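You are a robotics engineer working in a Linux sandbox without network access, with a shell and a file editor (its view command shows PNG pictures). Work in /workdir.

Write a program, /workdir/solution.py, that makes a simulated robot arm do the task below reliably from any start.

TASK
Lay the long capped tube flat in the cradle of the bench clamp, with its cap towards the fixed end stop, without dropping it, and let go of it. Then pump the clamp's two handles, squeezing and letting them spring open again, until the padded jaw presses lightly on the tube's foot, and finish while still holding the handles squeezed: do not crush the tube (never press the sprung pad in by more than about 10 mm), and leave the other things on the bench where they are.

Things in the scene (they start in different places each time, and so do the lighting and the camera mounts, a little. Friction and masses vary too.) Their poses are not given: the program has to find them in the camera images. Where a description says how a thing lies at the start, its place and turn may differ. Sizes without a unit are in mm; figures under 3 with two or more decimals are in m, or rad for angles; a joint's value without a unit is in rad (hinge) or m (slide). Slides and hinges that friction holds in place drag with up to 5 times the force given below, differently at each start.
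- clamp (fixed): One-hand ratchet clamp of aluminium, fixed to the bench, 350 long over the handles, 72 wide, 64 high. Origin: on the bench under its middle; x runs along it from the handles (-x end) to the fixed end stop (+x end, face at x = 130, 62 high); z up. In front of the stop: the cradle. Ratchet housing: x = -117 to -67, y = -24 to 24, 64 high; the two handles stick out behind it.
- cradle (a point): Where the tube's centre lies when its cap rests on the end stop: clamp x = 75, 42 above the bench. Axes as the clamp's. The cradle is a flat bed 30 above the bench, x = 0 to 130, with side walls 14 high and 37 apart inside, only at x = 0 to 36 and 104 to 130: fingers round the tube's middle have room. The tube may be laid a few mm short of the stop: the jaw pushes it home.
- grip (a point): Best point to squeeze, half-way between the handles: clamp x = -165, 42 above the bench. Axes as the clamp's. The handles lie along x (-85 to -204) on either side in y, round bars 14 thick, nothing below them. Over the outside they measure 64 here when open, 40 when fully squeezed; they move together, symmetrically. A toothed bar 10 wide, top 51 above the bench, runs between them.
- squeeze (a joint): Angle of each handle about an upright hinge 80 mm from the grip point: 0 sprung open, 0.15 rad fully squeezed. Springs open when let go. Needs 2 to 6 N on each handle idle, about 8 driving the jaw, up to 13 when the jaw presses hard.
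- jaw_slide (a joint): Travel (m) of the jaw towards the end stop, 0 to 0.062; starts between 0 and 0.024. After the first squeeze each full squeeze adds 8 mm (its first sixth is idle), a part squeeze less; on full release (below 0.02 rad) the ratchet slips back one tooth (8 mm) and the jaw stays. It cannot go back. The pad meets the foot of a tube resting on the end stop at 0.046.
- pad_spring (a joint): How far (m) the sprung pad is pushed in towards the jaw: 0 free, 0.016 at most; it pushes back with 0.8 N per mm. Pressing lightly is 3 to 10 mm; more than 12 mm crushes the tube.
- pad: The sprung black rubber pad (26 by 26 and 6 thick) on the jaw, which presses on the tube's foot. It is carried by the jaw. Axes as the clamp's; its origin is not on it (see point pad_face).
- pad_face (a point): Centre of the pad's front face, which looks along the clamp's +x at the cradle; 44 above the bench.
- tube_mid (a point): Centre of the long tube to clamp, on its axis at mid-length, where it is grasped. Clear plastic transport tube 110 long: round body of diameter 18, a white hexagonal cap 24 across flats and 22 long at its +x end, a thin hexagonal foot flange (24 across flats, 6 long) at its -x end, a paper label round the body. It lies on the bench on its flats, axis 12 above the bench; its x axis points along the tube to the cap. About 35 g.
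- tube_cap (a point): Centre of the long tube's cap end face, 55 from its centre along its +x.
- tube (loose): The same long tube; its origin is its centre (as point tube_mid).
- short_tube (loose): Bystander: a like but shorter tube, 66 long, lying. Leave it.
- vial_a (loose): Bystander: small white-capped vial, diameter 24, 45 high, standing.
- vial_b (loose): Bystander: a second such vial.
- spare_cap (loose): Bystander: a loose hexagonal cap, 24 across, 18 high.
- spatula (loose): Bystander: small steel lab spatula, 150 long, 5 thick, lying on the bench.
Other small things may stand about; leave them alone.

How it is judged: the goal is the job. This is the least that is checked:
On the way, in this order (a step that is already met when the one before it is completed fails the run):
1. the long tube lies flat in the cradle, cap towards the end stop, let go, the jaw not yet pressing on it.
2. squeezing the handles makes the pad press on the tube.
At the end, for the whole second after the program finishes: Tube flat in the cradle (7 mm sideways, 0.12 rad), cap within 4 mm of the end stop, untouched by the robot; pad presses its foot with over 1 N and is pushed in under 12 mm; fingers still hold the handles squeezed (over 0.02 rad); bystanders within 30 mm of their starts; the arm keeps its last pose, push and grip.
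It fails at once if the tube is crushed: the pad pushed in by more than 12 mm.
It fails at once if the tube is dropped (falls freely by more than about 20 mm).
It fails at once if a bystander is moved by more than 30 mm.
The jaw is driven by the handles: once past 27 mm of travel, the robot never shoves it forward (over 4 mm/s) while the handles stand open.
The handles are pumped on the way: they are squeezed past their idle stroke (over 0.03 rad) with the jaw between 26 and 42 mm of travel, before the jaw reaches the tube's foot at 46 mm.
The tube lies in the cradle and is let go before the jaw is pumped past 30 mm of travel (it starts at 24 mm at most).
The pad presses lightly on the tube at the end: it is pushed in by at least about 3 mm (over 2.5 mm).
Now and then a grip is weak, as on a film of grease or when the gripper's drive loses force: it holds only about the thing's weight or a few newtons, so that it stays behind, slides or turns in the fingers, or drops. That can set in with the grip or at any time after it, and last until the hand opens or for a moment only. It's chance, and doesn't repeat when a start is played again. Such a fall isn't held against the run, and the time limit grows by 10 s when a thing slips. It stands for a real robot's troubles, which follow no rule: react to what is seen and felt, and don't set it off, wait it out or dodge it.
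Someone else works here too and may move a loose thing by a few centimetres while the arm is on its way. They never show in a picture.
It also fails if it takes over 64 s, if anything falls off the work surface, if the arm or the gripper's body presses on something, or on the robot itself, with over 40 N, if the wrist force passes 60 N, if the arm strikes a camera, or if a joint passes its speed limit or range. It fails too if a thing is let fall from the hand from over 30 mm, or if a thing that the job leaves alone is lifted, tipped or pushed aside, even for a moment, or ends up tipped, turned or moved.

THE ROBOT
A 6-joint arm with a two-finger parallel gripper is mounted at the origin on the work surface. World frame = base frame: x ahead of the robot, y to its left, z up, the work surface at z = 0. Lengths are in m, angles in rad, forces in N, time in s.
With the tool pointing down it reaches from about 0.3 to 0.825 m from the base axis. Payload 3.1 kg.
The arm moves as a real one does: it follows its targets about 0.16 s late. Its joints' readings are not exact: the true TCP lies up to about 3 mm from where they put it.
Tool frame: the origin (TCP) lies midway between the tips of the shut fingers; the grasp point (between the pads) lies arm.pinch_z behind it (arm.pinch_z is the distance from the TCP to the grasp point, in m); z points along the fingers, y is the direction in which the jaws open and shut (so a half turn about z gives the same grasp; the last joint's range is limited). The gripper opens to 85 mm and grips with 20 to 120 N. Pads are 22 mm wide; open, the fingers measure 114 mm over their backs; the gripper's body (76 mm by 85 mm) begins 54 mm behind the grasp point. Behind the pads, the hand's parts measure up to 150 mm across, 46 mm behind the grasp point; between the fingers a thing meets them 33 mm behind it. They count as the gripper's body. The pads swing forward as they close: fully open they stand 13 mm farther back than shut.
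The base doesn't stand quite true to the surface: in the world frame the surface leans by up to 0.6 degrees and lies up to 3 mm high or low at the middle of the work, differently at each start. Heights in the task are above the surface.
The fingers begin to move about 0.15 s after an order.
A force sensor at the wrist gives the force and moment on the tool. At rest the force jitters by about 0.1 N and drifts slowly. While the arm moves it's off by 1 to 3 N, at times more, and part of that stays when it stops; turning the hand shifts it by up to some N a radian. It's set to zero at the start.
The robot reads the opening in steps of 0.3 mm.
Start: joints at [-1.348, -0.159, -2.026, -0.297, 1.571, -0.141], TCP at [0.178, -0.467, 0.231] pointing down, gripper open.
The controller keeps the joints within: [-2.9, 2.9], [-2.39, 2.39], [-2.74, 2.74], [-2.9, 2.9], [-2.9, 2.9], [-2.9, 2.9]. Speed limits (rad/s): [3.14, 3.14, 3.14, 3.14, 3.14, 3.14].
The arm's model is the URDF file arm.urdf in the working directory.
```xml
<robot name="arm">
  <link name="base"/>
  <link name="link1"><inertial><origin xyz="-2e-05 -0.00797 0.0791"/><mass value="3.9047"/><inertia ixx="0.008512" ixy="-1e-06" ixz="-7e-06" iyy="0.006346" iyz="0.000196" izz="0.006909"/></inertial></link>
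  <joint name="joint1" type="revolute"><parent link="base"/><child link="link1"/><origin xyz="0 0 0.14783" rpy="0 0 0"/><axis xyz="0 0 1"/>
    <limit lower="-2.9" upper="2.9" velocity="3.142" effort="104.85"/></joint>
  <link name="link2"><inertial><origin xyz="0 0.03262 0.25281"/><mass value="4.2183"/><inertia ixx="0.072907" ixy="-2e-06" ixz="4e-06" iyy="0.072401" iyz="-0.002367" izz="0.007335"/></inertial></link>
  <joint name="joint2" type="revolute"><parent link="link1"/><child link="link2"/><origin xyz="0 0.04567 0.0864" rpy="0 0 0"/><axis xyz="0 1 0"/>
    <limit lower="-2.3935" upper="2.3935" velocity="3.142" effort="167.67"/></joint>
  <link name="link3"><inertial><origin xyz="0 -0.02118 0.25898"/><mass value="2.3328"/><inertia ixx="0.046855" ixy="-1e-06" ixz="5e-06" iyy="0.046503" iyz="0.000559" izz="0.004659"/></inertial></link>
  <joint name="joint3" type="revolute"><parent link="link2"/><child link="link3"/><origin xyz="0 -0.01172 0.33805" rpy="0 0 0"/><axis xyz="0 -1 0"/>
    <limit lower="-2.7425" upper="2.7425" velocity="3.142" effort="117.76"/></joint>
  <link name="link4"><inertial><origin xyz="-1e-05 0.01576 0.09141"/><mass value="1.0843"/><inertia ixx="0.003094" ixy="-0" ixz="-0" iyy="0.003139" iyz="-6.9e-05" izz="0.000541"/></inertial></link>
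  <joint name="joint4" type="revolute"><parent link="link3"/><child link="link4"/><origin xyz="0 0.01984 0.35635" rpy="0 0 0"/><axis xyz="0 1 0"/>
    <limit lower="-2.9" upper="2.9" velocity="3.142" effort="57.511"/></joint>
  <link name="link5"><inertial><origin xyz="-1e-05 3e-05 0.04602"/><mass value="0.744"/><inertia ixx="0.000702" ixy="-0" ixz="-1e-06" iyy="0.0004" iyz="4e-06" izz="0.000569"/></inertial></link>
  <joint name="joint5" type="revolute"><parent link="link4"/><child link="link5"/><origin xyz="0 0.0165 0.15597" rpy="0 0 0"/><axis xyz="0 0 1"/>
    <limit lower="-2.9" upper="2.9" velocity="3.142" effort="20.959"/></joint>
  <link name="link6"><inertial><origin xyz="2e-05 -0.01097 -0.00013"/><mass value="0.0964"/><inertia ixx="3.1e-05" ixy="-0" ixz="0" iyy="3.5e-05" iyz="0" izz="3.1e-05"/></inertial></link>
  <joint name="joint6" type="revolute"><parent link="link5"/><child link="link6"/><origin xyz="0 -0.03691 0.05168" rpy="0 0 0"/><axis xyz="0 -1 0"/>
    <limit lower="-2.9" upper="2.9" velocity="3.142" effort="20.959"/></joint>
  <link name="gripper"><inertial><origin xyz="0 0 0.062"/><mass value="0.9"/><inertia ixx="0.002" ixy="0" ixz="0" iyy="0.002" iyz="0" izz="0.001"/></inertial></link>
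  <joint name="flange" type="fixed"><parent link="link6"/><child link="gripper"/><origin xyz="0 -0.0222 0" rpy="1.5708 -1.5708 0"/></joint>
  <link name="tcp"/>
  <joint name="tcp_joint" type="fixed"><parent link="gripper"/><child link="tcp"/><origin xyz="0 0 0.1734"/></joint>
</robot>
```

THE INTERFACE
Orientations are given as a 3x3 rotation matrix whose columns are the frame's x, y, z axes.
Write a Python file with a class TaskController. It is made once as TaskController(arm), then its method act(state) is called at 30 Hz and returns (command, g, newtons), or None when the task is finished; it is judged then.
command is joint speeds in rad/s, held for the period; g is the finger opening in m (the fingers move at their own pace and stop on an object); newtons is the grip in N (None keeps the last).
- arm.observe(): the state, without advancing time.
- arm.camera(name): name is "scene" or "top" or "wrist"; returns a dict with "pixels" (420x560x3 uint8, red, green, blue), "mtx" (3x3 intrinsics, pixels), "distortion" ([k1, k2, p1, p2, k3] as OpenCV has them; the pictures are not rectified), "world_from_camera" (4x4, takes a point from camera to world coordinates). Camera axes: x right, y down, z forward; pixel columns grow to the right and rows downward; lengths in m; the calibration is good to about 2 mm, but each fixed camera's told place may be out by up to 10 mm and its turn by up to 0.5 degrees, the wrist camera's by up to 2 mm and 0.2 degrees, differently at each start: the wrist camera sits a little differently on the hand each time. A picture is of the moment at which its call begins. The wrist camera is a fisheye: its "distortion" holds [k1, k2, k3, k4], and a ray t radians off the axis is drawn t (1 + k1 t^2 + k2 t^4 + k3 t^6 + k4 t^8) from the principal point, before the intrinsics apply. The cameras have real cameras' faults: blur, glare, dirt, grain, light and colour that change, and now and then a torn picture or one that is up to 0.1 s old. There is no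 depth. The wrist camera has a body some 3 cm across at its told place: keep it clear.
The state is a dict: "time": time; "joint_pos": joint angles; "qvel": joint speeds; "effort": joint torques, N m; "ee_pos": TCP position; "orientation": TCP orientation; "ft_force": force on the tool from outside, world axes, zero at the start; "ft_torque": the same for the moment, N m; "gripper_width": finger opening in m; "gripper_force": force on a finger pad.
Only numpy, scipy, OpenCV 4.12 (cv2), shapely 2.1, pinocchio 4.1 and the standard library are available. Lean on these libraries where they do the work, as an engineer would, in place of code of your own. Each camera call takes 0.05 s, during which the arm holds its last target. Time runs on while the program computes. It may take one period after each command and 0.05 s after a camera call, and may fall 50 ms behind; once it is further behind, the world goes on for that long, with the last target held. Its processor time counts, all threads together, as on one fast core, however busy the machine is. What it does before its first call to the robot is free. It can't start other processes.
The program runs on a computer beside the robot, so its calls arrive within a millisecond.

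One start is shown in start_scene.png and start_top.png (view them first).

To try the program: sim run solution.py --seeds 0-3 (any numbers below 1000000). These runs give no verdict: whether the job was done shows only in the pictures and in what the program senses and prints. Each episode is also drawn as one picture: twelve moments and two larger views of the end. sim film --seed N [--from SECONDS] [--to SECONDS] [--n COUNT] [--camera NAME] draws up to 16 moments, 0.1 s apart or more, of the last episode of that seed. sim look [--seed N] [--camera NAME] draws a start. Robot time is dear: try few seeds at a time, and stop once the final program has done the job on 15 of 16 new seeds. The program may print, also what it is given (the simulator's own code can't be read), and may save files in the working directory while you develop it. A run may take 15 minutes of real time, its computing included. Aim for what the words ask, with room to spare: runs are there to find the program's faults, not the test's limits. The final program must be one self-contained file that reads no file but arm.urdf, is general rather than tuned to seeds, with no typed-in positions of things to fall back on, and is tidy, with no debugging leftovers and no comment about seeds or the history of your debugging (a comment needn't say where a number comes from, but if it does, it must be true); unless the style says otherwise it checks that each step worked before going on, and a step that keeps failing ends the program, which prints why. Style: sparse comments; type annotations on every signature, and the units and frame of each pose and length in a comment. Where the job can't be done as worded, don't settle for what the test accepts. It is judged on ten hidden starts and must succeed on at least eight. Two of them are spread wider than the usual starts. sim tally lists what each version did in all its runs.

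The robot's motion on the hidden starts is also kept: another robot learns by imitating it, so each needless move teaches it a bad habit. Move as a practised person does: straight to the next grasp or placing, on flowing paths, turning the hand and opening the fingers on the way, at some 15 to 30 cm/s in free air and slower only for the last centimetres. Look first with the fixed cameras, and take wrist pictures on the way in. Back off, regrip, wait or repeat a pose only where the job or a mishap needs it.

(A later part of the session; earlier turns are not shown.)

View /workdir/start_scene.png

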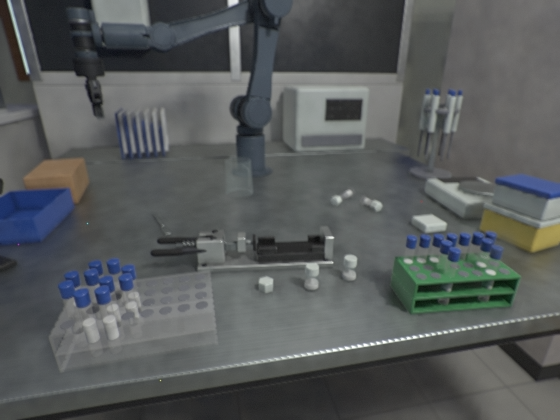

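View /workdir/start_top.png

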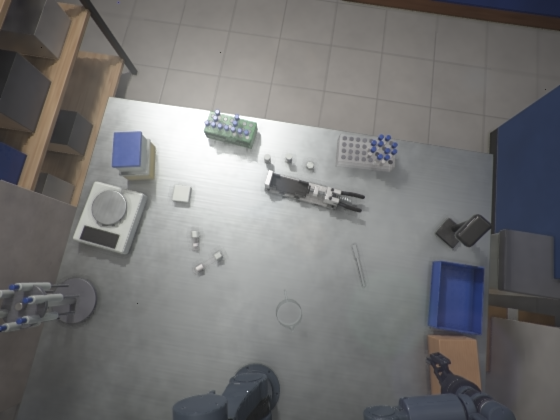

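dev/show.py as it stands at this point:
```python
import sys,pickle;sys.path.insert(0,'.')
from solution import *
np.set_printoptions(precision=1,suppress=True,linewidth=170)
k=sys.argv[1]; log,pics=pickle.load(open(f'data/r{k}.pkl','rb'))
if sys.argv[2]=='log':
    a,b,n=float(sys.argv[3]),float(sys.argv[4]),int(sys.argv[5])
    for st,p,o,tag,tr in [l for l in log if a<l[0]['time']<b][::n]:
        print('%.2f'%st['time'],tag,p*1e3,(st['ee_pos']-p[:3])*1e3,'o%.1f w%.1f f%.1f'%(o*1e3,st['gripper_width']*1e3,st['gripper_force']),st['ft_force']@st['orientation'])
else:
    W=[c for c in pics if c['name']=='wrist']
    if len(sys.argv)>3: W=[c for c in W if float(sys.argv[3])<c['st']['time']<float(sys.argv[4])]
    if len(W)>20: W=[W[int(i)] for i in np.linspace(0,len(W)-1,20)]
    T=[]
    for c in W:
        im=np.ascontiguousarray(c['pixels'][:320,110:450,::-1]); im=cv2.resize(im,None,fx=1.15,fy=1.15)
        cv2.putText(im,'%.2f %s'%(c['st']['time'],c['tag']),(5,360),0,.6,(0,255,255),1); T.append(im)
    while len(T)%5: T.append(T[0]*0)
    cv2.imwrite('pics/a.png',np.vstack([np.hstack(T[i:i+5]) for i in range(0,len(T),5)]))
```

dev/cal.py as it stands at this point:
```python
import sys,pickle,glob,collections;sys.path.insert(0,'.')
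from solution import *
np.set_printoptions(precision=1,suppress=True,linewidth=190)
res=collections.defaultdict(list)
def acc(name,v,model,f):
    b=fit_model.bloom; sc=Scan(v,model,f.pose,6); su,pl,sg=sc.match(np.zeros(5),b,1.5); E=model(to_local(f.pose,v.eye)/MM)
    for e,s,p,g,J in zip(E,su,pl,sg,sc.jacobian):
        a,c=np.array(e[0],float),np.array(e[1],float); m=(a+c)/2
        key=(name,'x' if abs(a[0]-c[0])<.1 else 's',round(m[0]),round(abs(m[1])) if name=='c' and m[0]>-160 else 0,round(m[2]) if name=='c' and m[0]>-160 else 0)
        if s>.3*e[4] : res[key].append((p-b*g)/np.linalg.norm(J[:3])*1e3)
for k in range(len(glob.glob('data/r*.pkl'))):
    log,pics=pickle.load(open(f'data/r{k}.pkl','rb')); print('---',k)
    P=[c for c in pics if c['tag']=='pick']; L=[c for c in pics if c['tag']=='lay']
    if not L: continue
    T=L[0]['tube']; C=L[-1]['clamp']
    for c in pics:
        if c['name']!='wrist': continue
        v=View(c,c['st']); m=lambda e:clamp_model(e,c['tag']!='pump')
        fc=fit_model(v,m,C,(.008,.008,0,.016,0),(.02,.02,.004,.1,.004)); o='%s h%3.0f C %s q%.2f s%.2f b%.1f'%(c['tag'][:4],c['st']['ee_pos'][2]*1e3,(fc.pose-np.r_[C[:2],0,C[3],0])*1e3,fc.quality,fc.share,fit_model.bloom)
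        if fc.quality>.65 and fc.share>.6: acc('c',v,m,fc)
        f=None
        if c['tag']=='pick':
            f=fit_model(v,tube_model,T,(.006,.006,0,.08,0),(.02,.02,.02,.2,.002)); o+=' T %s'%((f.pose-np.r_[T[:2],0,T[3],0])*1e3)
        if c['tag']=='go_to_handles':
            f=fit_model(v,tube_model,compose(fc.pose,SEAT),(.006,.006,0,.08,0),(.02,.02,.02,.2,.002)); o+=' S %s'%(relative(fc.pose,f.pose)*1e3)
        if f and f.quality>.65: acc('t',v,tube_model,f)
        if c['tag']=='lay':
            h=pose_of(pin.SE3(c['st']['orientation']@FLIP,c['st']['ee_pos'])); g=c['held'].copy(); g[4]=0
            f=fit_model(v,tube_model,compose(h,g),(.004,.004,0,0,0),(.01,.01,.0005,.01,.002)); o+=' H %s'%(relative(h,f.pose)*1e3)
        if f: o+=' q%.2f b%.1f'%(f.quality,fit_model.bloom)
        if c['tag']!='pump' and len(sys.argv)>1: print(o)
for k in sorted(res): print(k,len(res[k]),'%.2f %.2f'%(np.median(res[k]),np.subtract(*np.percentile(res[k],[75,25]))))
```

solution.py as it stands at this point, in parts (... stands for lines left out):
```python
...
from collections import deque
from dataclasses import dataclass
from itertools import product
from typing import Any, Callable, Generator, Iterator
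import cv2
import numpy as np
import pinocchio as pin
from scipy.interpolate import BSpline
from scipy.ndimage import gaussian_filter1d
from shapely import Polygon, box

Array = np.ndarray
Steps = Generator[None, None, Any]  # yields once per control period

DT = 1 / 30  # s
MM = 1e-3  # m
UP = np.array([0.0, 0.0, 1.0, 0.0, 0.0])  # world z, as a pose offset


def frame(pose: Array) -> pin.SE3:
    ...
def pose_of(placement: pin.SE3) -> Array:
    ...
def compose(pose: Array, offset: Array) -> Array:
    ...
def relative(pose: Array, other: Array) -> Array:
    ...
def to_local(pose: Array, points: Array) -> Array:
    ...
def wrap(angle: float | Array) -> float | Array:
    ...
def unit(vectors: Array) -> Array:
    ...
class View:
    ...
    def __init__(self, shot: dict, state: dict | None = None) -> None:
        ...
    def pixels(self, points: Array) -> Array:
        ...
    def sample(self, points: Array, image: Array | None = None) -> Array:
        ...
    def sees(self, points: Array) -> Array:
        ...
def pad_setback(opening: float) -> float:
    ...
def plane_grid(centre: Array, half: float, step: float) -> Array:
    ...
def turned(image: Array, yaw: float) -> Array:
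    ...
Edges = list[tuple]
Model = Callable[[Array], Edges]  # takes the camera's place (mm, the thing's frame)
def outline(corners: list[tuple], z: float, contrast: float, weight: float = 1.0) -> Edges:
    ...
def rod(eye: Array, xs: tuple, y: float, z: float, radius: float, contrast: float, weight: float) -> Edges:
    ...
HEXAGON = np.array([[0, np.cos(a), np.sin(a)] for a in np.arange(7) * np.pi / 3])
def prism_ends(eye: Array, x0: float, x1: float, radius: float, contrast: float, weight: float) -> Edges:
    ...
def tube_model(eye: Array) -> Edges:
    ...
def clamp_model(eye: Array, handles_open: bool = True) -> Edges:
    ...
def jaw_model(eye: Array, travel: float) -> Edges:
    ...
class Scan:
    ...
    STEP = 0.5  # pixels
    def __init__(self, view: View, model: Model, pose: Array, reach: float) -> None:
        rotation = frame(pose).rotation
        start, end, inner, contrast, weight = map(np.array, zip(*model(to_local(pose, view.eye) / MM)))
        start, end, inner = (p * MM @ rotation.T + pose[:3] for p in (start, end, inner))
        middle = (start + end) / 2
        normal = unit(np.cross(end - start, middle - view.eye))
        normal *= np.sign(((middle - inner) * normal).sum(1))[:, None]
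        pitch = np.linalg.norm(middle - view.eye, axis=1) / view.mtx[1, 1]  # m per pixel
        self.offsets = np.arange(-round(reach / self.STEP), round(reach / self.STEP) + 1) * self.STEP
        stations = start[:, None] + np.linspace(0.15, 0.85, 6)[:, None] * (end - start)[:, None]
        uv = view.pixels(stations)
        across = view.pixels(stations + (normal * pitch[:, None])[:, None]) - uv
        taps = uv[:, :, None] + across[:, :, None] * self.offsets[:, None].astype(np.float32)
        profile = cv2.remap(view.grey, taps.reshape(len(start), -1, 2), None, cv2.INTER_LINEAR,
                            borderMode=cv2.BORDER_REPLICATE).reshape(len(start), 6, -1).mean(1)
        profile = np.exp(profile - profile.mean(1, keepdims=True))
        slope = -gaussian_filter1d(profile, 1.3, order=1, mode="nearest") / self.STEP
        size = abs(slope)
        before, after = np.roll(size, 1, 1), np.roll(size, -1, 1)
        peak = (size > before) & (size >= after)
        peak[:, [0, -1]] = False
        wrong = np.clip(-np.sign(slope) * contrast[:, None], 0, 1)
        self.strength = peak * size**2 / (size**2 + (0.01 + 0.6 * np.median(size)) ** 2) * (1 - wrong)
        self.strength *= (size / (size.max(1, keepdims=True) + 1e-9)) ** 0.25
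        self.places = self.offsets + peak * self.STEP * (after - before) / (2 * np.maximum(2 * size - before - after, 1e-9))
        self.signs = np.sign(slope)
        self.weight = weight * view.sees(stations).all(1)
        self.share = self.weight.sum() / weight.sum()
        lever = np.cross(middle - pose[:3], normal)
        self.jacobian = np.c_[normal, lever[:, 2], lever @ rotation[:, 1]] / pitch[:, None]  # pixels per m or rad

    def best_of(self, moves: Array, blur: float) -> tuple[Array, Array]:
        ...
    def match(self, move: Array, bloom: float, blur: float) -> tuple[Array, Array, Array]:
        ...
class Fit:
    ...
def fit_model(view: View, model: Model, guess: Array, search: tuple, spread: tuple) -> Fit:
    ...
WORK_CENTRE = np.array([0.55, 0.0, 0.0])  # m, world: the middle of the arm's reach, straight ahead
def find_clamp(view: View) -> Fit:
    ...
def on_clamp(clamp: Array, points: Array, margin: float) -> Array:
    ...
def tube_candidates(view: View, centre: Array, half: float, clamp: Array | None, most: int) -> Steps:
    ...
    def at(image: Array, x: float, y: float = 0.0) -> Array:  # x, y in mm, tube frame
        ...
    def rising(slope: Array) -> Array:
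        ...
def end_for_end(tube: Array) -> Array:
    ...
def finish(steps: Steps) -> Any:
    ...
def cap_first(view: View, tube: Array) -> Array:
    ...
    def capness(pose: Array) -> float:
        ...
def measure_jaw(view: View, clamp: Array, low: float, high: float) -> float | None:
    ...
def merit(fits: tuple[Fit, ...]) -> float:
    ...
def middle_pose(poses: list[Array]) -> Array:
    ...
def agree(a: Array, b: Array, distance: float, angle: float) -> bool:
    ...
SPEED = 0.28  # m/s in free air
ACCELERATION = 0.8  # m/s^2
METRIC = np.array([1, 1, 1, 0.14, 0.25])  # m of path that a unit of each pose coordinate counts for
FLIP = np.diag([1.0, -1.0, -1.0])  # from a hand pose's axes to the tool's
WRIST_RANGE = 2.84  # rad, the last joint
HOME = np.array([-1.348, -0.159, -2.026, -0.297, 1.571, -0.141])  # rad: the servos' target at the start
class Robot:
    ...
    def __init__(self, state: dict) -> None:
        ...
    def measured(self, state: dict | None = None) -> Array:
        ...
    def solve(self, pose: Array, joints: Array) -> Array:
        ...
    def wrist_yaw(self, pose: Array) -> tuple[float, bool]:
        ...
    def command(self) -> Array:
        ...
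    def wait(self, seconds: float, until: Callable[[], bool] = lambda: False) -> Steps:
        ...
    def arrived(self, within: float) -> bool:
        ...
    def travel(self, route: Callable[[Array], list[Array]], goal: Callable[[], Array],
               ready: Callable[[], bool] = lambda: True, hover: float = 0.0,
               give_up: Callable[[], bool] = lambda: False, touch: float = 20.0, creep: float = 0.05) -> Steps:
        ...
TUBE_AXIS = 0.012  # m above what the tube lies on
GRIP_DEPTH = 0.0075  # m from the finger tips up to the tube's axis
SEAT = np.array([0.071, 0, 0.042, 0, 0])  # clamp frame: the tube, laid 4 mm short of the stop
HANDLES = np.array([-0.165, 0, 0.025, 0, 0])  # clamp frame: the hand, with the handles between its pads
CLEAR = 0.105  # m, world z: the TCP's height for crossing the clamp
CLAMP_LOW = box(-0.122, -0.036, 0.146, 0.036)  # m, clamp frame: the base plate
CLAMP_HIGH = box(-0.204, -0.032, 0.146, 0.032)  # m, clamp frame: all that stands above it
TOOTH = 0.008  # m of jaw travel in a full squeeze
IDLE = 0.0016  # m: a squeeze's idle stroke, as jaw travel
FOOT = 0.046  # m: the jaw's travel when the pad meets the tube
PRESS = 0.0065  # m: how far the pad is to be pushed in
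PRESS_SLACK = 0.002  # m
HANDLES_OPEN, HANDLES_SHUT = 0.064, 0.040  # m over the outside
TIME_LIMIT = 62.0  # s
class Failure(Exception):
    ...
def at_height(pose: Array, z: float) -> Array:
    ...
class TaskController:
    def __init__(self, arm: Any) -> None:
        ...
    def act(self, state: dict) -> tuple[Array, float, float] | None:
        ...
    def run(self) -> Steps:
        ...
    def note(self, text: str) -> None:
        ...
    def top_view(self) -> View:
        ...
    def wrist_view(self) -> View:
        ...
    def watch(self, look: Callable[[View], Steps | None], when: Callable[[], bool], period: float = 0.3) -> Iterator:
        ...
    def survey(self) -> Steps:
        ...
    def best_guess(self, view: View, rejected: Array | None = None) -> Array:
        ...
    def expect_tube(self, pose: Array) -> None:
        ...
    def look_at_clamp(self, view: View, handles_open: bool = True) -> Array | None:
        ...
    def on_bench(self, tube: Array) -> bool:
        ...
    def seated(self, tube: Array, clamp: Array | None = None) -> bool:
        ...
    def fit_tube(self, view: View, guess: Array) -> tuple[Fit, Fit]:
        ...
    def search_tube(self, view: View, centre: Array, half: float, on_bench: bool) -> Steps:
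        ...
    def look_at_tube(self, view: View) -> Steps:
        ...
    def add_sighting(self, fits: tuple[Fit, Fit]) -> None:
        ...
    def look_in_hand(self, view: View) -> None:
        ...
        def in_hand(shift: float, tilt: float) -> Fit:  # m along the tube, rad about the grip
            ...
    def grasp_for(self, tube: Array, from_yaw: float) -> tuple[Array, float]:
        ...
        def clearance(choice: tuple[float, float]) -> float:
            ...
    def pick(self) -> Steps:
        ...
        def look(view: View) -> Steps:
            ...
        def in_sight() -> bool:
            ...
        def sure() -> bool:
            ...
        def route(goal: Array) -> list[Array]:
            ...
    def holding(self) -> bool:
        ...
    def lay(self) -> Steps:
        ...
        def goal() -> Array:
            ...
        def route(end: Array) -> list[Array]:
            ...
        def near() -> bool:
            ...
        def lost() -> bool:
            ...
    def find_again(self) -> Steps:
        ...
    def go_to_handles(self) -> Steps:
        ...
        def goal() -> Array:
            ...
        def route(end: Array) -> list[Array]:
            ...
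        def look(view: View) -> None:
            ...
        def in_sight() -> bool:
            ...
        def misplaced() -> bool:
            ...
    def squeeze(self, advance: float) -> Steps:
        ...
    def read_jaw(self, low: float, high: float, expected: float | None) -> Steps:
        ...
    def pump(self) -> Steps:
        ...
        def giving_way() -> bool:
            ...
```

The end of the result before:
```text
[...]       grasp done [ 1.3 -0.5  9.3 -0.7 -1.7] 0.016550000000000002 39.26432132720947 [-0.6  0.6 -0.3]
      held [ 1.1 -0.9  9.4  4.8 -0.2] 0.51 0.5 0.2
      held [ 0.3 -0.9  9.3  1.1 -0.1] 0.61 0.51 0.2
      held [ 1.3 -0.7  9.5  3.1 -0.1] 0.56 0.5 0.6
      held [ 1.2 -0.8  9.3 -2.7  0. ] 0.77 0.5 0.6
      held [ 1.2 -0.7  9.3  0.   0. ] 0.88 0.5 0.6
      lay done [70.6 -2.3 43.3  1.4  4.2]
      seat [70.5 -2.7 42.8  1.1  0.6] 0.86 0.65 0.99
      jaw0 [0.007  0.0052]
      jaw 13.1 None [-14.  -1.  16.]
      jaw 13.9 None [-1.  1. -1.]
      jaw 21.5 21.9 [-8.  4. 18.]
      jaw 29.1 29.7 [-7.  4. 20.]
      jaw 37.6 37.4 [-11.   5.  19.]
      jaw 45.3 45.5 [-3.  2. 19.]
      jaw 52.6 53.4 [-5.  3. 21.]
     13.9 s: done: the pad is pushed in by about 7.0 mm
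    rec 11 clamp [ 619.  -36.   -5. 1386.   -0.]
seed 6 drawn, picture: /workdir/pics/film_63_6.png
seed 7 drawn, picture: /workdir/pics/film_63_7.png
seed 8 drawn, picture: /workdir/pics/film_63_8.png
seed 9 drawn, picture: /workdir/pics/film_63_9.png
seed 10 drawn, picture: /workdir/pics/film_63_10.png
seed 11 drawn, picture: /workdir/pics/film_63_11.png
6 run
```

```bash
cd /workdir; cat > dev/pk.py <<'E'
import sys,pickle,numpy as np
for k in sys.argv[1:]:
    log,_=pickle.load(open(f'data/r{k}.pkl','rb')); o={}
    for st,p,op,tag,tr in log:
        f=np.linalg.norm(st['ft_force'])
        if f>o.get(tag,(0,))[0]: o[tag]=(round(float(f)),round(st['time'],2),(st['ft_force']@st['orientation']).round(0).tolist())
    print(k,o)
E
python3 dev/pk.py 6 7 8 9 10 11; python3 dev/show.py 8 log 5.6 8.0 2;  python3 dev/show.py 9 pic 0 12
```

View /workdir/pics/a.png

```text
6 {'pick': (4, 3.55, [-3.0, 0.0, 2.0]), 'lay': (43, 7.57, [-6.0, -22.0, -36.0]), 'go_to_handles': (12, 7.8, [-1.0, 2.0, -12.0]), 'pump': (33, 10.13, [-2.0, -24.0, -23.0])}
7 {'pick': (2, 3.26, [-0.0, 1.0, 2.0]), 'lay': (37, 8.41, [2.0, -16.0, -34.0]), 'go_to_handles': (16, 8.54, [2.0, 11.0, -11.0]), 'pump': (26, 11.78, [2.0, -14.0, -22.0])}
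8 {'pick': (3, 1.68, [-2.0, 1.0, -0.0]), 'lay': (31, 8.11, [-1.0, -4.0, -31.0]), 'go_to_handles': (8, 8.14, [1.0, 2.0, -8.0]), 'pump': (33, 10.61, [-3.0, -24.0, -22.0])}
9 {'pick': (5, 0.85, [0.0, 5.0, -0.0]), 'find_again': (2, 7.25, [1.0, 0.0, 2.0]), 'lay': (55, 13.37, [5.0, -29.0, -46.0]), 'go_to_handles': (14, 13.5, [-1.0, 7.0, -12.0]), 'pump': (30, 16.07, [5.0, -19.0, -23.0])}
10 {'pick': (10, 4.9, [-1.0, -6.0, -9.0]), 'lay': (21, 7.92, [-0.0, 12.0, -17.0]), 'go_to_handles': (6, 8.25, [-0.0, -4.0, -4.0]), 'pump': (31, 11.47, [-1.0, -18.0, -25.0])}
11 {'pick': (7, 0.79, [-0.0, 7.0, -1.0]), 'lay': (35, 7.54, [-1.0, -16.0, -31.0]), 'go_to_handles': (13, 7.64, [-0.0, 1.0, -13.0]), 'pump': (29, 10.11, [-2.0, -19.0, -22.0])}
5.61 lay [ 550.7  -42.9  118.5 1914.2   -0.3] [-16.2 -49.6 -10.6] o0.0 w16.2 f39.3 [-0.3 -0.8  1.5]
5.67 lay [ 556.   -25.6  120.  1883.4   -0.3] [-16.3 -49.8  -9. ] o0.0 w16.2 f39.3 [-1.  -1.5  1.6]
5.74 lay [ 561.3   -8.3  121.1 1852.5   -0.3] [-15.7 -50.   -5.6] o0.0 w16.2 f39.3 [ 0.2 -2.2  0.2]
5.81 lay [ 566.7    9.   121.9 1821.6   -0.3] [-14.7 -50.2  -2.7] o0.0 w16.2 f39.3 [-0.5 -2.1 -0.5]
5.88 lay [ 572.1   26.4  122.4 1790.7   -0.3] [-14.6 -50.3  -1.9] o0.0 w16.2 f39.3 [-0.1 -1.3 -0.9]
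5.94 lay [ 577.4   43.7  122.6 1759.8   -0.3] [-14.7 -50.4  -1.7] o0.0 w16.2 f39.3 [-0.6 -2.1  1.3]
6.01 lay [ 582.8   61.1  122.6 1728.9   -0.4] [-14.8 -50.5  -1.5] o0.0 w16.2 f39.3 [-0.2 -1.1 -0.4]
6.08 lay [ 588.1   78.4  122.3 1698.1   -0.4] [-14.7 -50.5  -1.2] o0.0 w16.2 f39.3 [-0.8 -1.3  0.8]
6.14 lay [ 593.5   95.8  121.7 1667.3   -0.4] [-14.5 -50.6  -0.5] o0.0 w16.2 f39.3 [-0.4 -2.3  0.4]
6.21 lay [ 598.8  113.1  120.8 1636.5   -0.4] [-14.2 -50.6   0.4] o0.0 w16.2 f39.3 [ 0.1 -1.3  0.3]
6.28 lay [ 604.1  130.4  119.5 1605.9   -0.4] [-14.  -50.7   1.4] o0.0 w16.2 f39.3 [ 0.3 -1.6 -0.7]
6.34 lay [ 609.4  147.7  117.7 1575.4   -0.4] [-13.7 -50.6   2.6] o0.0 w16.2 f39.3 [ 0.3 -1.6 -0.3]
6.41 lay [ 614.7  164.9  114.9 1545.2   -0.4] [-13.5 -50.5   4.2] o0.0 w16.2 f39.3 [-1.  -0.8  0.5]
6.53 lay [ 619.6  181.1  110.8 1517.1   -0.5] [ -9.7 -36.9   5.2] o0.0 w16.2 f39.3 [ 0.2 -0.5  0.4]
6.59 lay [ 623.4  193.3  105.  1496.4   -0.5] [-10.7 -33.2   9.1] o0.0 w16.2 f39.3 [-0.5 -1.   0.1]
6.66 lay [ 625.4  200.4   97.7 1485.4   -0.5] [ -9.3 -24.4  13.4] o0.0 w16.2 f39.3 [ 1.2 -0.9 -1.4]
6.78 lay [ 626.9  203.6   88.1 1480.    -0.5] [ -6.6 -10.6  11.7] o0.0 w16.2 f39.3 [-1.4 -0.6  0.8]
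6.84 lay [ 628.2  205.3   77.5 1477.    -0.5] [-5.7 -7.4 17.5] o0.0 w16.2 f39.3 [-0.7 -1.2  0.4]
6.91 lay [ 629.3  206.8   68.9 1474.6   -0.4] [-3.3 -5.2 21.3] o0.0 w16.2 f39.3 [ 0.1 -0.9 -0.8]
7.03 lay [ 630.2  207.9   61.9 1472.9   -0.4] [-2.2 -3.6 13. ] o0.0 w16.2 f39.3 [-0.1 -1.3  0.9]
7.09 lay [ 630.9  208.6   56.2 1471.9   -0.4] [-1.6 -3.2 13.2] o0.0 w16.2 f39.3 [-0.4 -1.3  0.1]
7.16 lay [ 631.4  209.2   51.3 1471.4   -0.4] [-1.4 -2.6 12.5] o0.0 w16.2 f39.3 [-0.3 -1.3  0.1]
7.28 lay [ 631.6  209.7   47.1 1471.2   -0.4] [-1.5 -1.4  6.8] o0.0 w16.2 f39.3 [-0.1 -0.6  0.3]
7.34 lay [ 631.7  210.1   43.6 1471.2   -0.4] [-0.9 -1.1  7.6] o0.0 w16.2 f39.3 [-0.3 -1.   0.2]
7.41 lay [ 631.8  210.5   40.3 1471.2   -0.4] [-0.1 -0.8  8.4] o0.0 w16.2 f39.3 [-0.5 -1.2 -0. ]
7.47 lay [ 631.8  210.8   36.8 1471.3   -0.4] [ 0.1 -0.8  8.5] o0.0 w16.2 f39.3 [-0.2 -1.1  0.6]
7.54 lay [ 631.8  211.2   33.  1471.3   -0.4] [ 0.4 -0.8  9.2] o0.0 w16.2 f39.3 [-0.4 -1.4 -0. ]
7.61 lay [ 631.9  211.3   31.3 1471.3   -0.4] [ 0.7 -0.6  7.8] o0.0 w16.2 f39.3 [-0.2 -1.1  0. ]
7.67 lay [ 631.9  211.3   31.3 1471.3   -0.4] [ 1.3 -0.4  5.3] o0.0 w16.2 f39.7 [-2.  -4.6 -5.4]
7.74 lay [ 631.9  211.3   31.3 1471.3   -0.4] [ 2.6 -0.2  5.3] o0.0 w16.2 f40.9 [ -3.1  -7.2 -15.1]
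7.81 lay [ 631.9  211.3   31.3 1471.3   -0.4] [ 3.1 -0.2  5.2] o0.0 w16.2 f41.4 [ -4.2 -10.3 -20.5]
7.88 lay [ 631.9  211.3   31.3 1471.3   -0.4] [ 3.2 -0.2  5.2] o0.0 w16.2 f41.5 [ -4.6 -11.2 -21.8]
7.94 lay [ 631.9  211.3   31.3 1471.3   -0.4] [ 3.3 -0.2  5.2] o36.0 w16.2 f41.8 [ -5.1 -12.9 -24.4]
```

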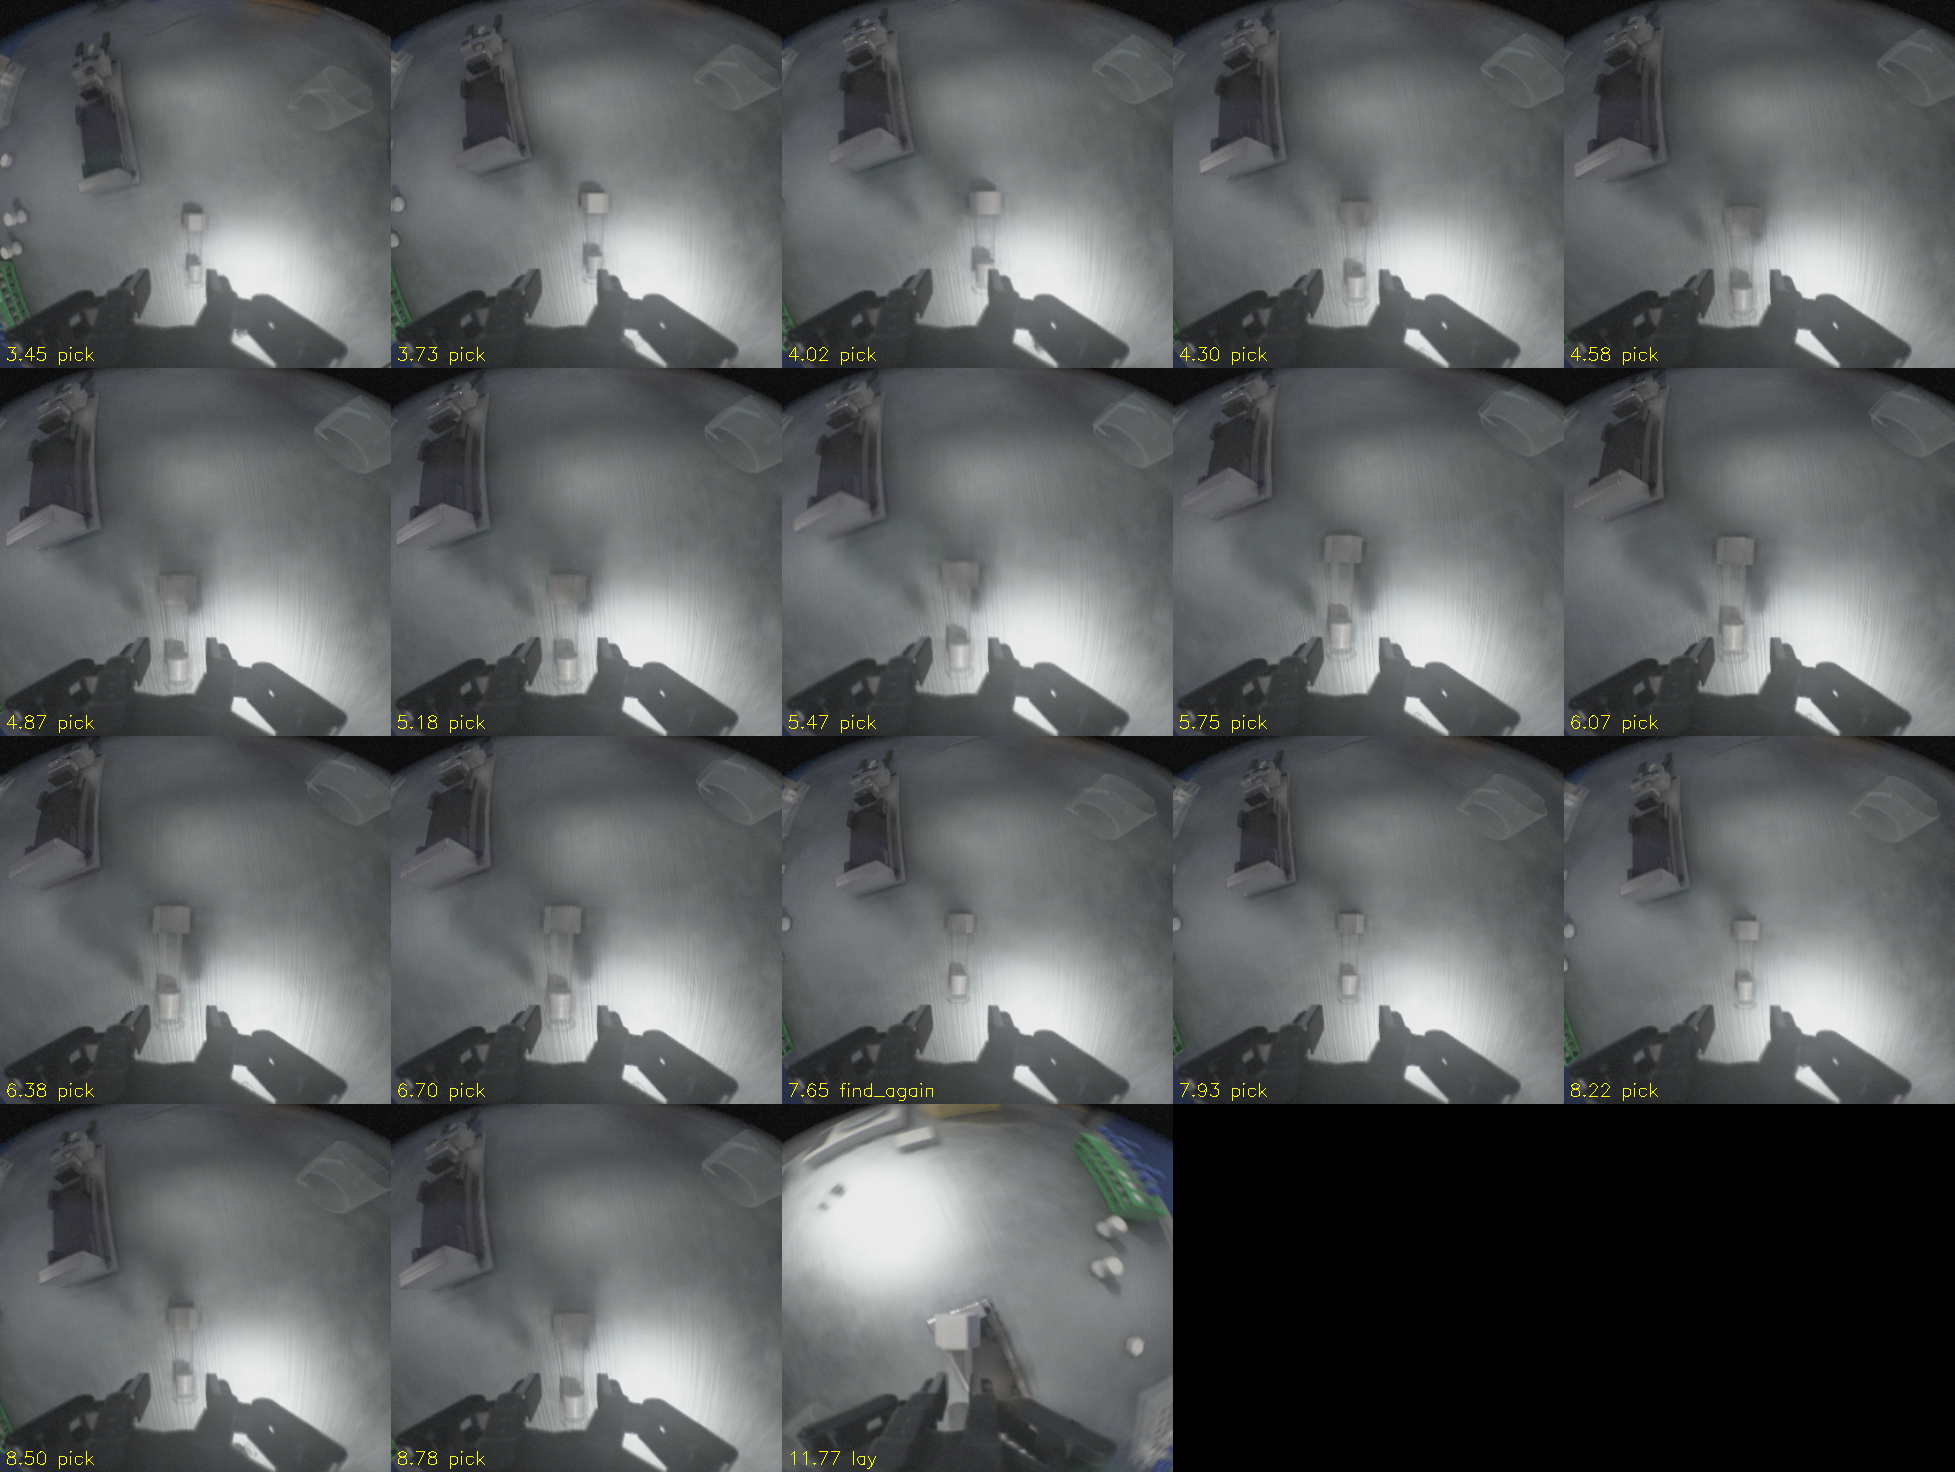

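```bash
cd /workdir; python3 - <<'E'
exec(open('dev/ed.py').read())
between("        profile = cv2.remap(view.grey","        self.places =",'''        profile = cv2.remap(view.rgb, taps.reshape(len(start), -1, 2), None, cv2.INTER_LINEAR,
                            borderMode=cv2.BORDER_REPLICATE).reshape(len(start), 6, -1, 3).mean(1) + 20
        bright, warm = profile @ [0.3, 0.6, 0.1], np.log(profile[..., :2].mean(2) / profile[..., 2])
        slope = -gaussian_filter1d(bright / bright.mean(1, keepdims=True), P['s1'], order=1, mode="nearest") / self.STEP
        tint = -gaussian_filter1d(warm, P['s2'], order=1, mode="nearest") / self.STEP
        slope /= P['a'] + P['b'] * np.median(abs(slope))
        size = np.hypot(slope, tint / (P['c'] + P['d'] * np.median(abs(tint))))
        before, after = np.roll(size, 1, 1), np.roll(size, -1, 1)
        peak = (size > before) & (size >= after)
        peak[:, [0, -1]] = False
        self.signs = slope / (size + 1e-9)
        wrong = np.clip(-self.signs * contrast[:, None], 0, 1)
        self.strength = peak * size**2 / (size**2 + 1) * (1 - wrong) * (size / (size.max(1, keepdims=True) + 1e-9)) ** P['e']
''')
rep("        self.signs = np.sign(slope)\n","")
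rep("Array = np.ndarray\n","P = dict(s1=1.3, s2=2.2, a=0.01, b=0.6, c=100, d=1.5, e=0.25)\nArray = np.ndarray\n")
save()
E
cat > dev/bench.py <<'E'
import sys,pickle,glob;sys.path.insert(0,'.')
import solution as S
from solution import *
from multiprocessing import Pool
cv2.setNumThreads(1)
D=[]
for k in range(len(glob.glob('data/r*.pkl'))):
    log,pics=pickle.load(open(f'data/r{k}.pkl','rb')); L=[c for c in pics if c['tag']=='lay']
    if not L: continue
    T=L[0]['tube']
    for c in [c for c in pics if c['tag']=='pick' and c['st']['time']<L[0]['st']['time']][-12:]:
        v=View(c,c['st'])
        if c['st']['ee_pos'][2]<.16 and Scan(v,tube_model,T,1).share>.75: D.append((k,v,T))
base=dict(S.P)
def ev(ch):
    S.P.update(base); S.P.update(ch); R=[]
    for k,v,T in D:
        F=lambda g:fit_model(v,tube_model,g,(.006,.006,0,.08,0),(.02,.02,.004,.2,.005))
        t=F(T); r=F(end_for_end(T))
        fs=[F(compose(b,np.array([x,0,0,0,0]))) for b in (T,end_for_end(T)) for x in (-.075,-.024,.024,.075)]
        R.append((t.quality,r.quality,max(merit((f,)) for f in fs),np.linalg.norm(t.pose[:2]-T[:2])*1e3,abs(t.pose[2]-T[2])*1e3))
    R=np.array(R); p=lambda a,q:np.percentile(a,q).round(2)
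    return f"{ch} n{len(R)} true {p(R[:,0],[3,10,50])} d_rev {p(R[:,0]-R[:,1],[3,10,50])} false {p(R[:,2],[50,90,100])} d_false {p(R[:,0]-R[:,2],[3,10,50])} xy {p(R[:,3],[50,90])} z {p(R[:,4],[50,90])}"
if __name__=='__main__':
    for r in Pool(4).map(ev,eval(sys.argv[1])): print(r)
E
OMP_NUM_THREADS=1 python3 dev/bench.py "[{},dict(c=.002),dict(c=.001,d=2.5),dict(c=.004,d=1.5),dict(c=.001,d=1),dict(a=.004),dict(a=.002,b=1.2),dict(s1=2),dict(e=.6),dict(c=.002,a=.003,b=1,s1=1.8,s2=3),dict(c=.001,d=2,a=.003,b=1.5,s1=1.8,s2=3,e=.5),dict(c=.001,d=2,a=.003,b=1,s1=2.4,s2=3,e=.5)]"
```

```text
{} n49 true [0.49 0.53 0.68] d_rev [0.02 0.06 0.18] false [0.49 0.55 0.61] d_false [-0.01  0.05  0.18] xy [0.66 1.12] z [1.36 3.49]
{'c': 0.002} n49 true [0.57 0.6  0.74] d_rev [0.05 0.11 0.21] false [0.53 0.58 0.63] d_false [0.04 0.1  0.21] xy [0.56 1.22] z [1.43 4.19]
{'c': 0.001, 'd': 2.5} n49 true [0.56 0.59 0.73] d_rev [0.06 0.1  0.2 ] false [0.52 0.57 0.62] d_false [0.03 0.09 0.2 ] xy [0.62 1.3 ] z [1.43 4.02]
{'c': 0.004, 'd': 1.5} n49 true [0.55 0.56 0.72] d_rev [0.05 0.09 0.19] false [0.51 0.56 0.62] d_false [0.02 0.1  0.21] xy [0.57 1.29] z [1.43 4.  ]
{'c': 0.001, 'd': 1} n49 true [0.61 0.68 0.77] d_rev [0.07 0.14 0.22] false [0.56 0.61 0.68] d_false [0.08 0.12 0.21] xy [0.49 1.16] z [1.5  4.12]
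{'a': 0.004} n49 true [0.55 0.57 0.72] d_rev [0.03 0.05 0.18] false [0.57 0.62 0.65] d_false [-0.02  0.04  0.15] xy [0.66 1.18] z [1.41 3.48]
{'a': 0.002, 'b': 1.2} n49 true [0.48 0.51 0.68] d_rev [0.01 0.04 0.16] false [0.53 0.58 0.61] d_false [-0.05  0.02  0.14] xy [0.67 1.08] z [1.36 3.52]
{'s1': 2} n49 true [0.41 0.44 0.62] d_rev [-0.    0.02  0.15] false [0.45 0.51 0.57] d_false [-0.06  0.03  0.17] xy [0.65 1.89] z [1.66 4.1 ]
{'e': 0.6} n49 true [0.47 0.5  0.67] d_rev [0.01 0.05 0.17] false [0.47 0.53 0.6 ] d_false [-0.03  0.04  0.17] xy [0.68 1.26] z [1.49 3.67]
{'c': 0.002, 'a': 0.003, 'b': 1, 's1': 1.8, 's2': 3} n49 true [0.52 0.58 0.71] d_rev [0.03 0.08 0.19] false [0.51 0.55 0.61] d_false [0.01 0.09 0.19] xy [0.55 1.24] z [1.5  4.18]
{'c': 0.001, 'd': 2, 'a': 0.003, 'b': 1.5, 's1': 1.8, 's2': 3, 'e': 0.5} n49 true [0.49 0.55 0.67] d_rev [0.05 0.06 0.21] false [0.48 0.52 0.56] d_false [0.03 0.1  0.2 ] xy [0.59 1.23] z [1.51 4.12]
{'c': 0.001, 'd': 2, 'a': 0.003, 'b': 1, 's1': 2.4, 's2': 3, 'e': 0.5} n49 true [0.47 0.55 0.66] d_rev [0.03 0.05 0.18] false [0.48 0.53 0.56] d_false [0.02 0.08 0.18] xy [0.65 1.17] z [1.57 4.19]
```

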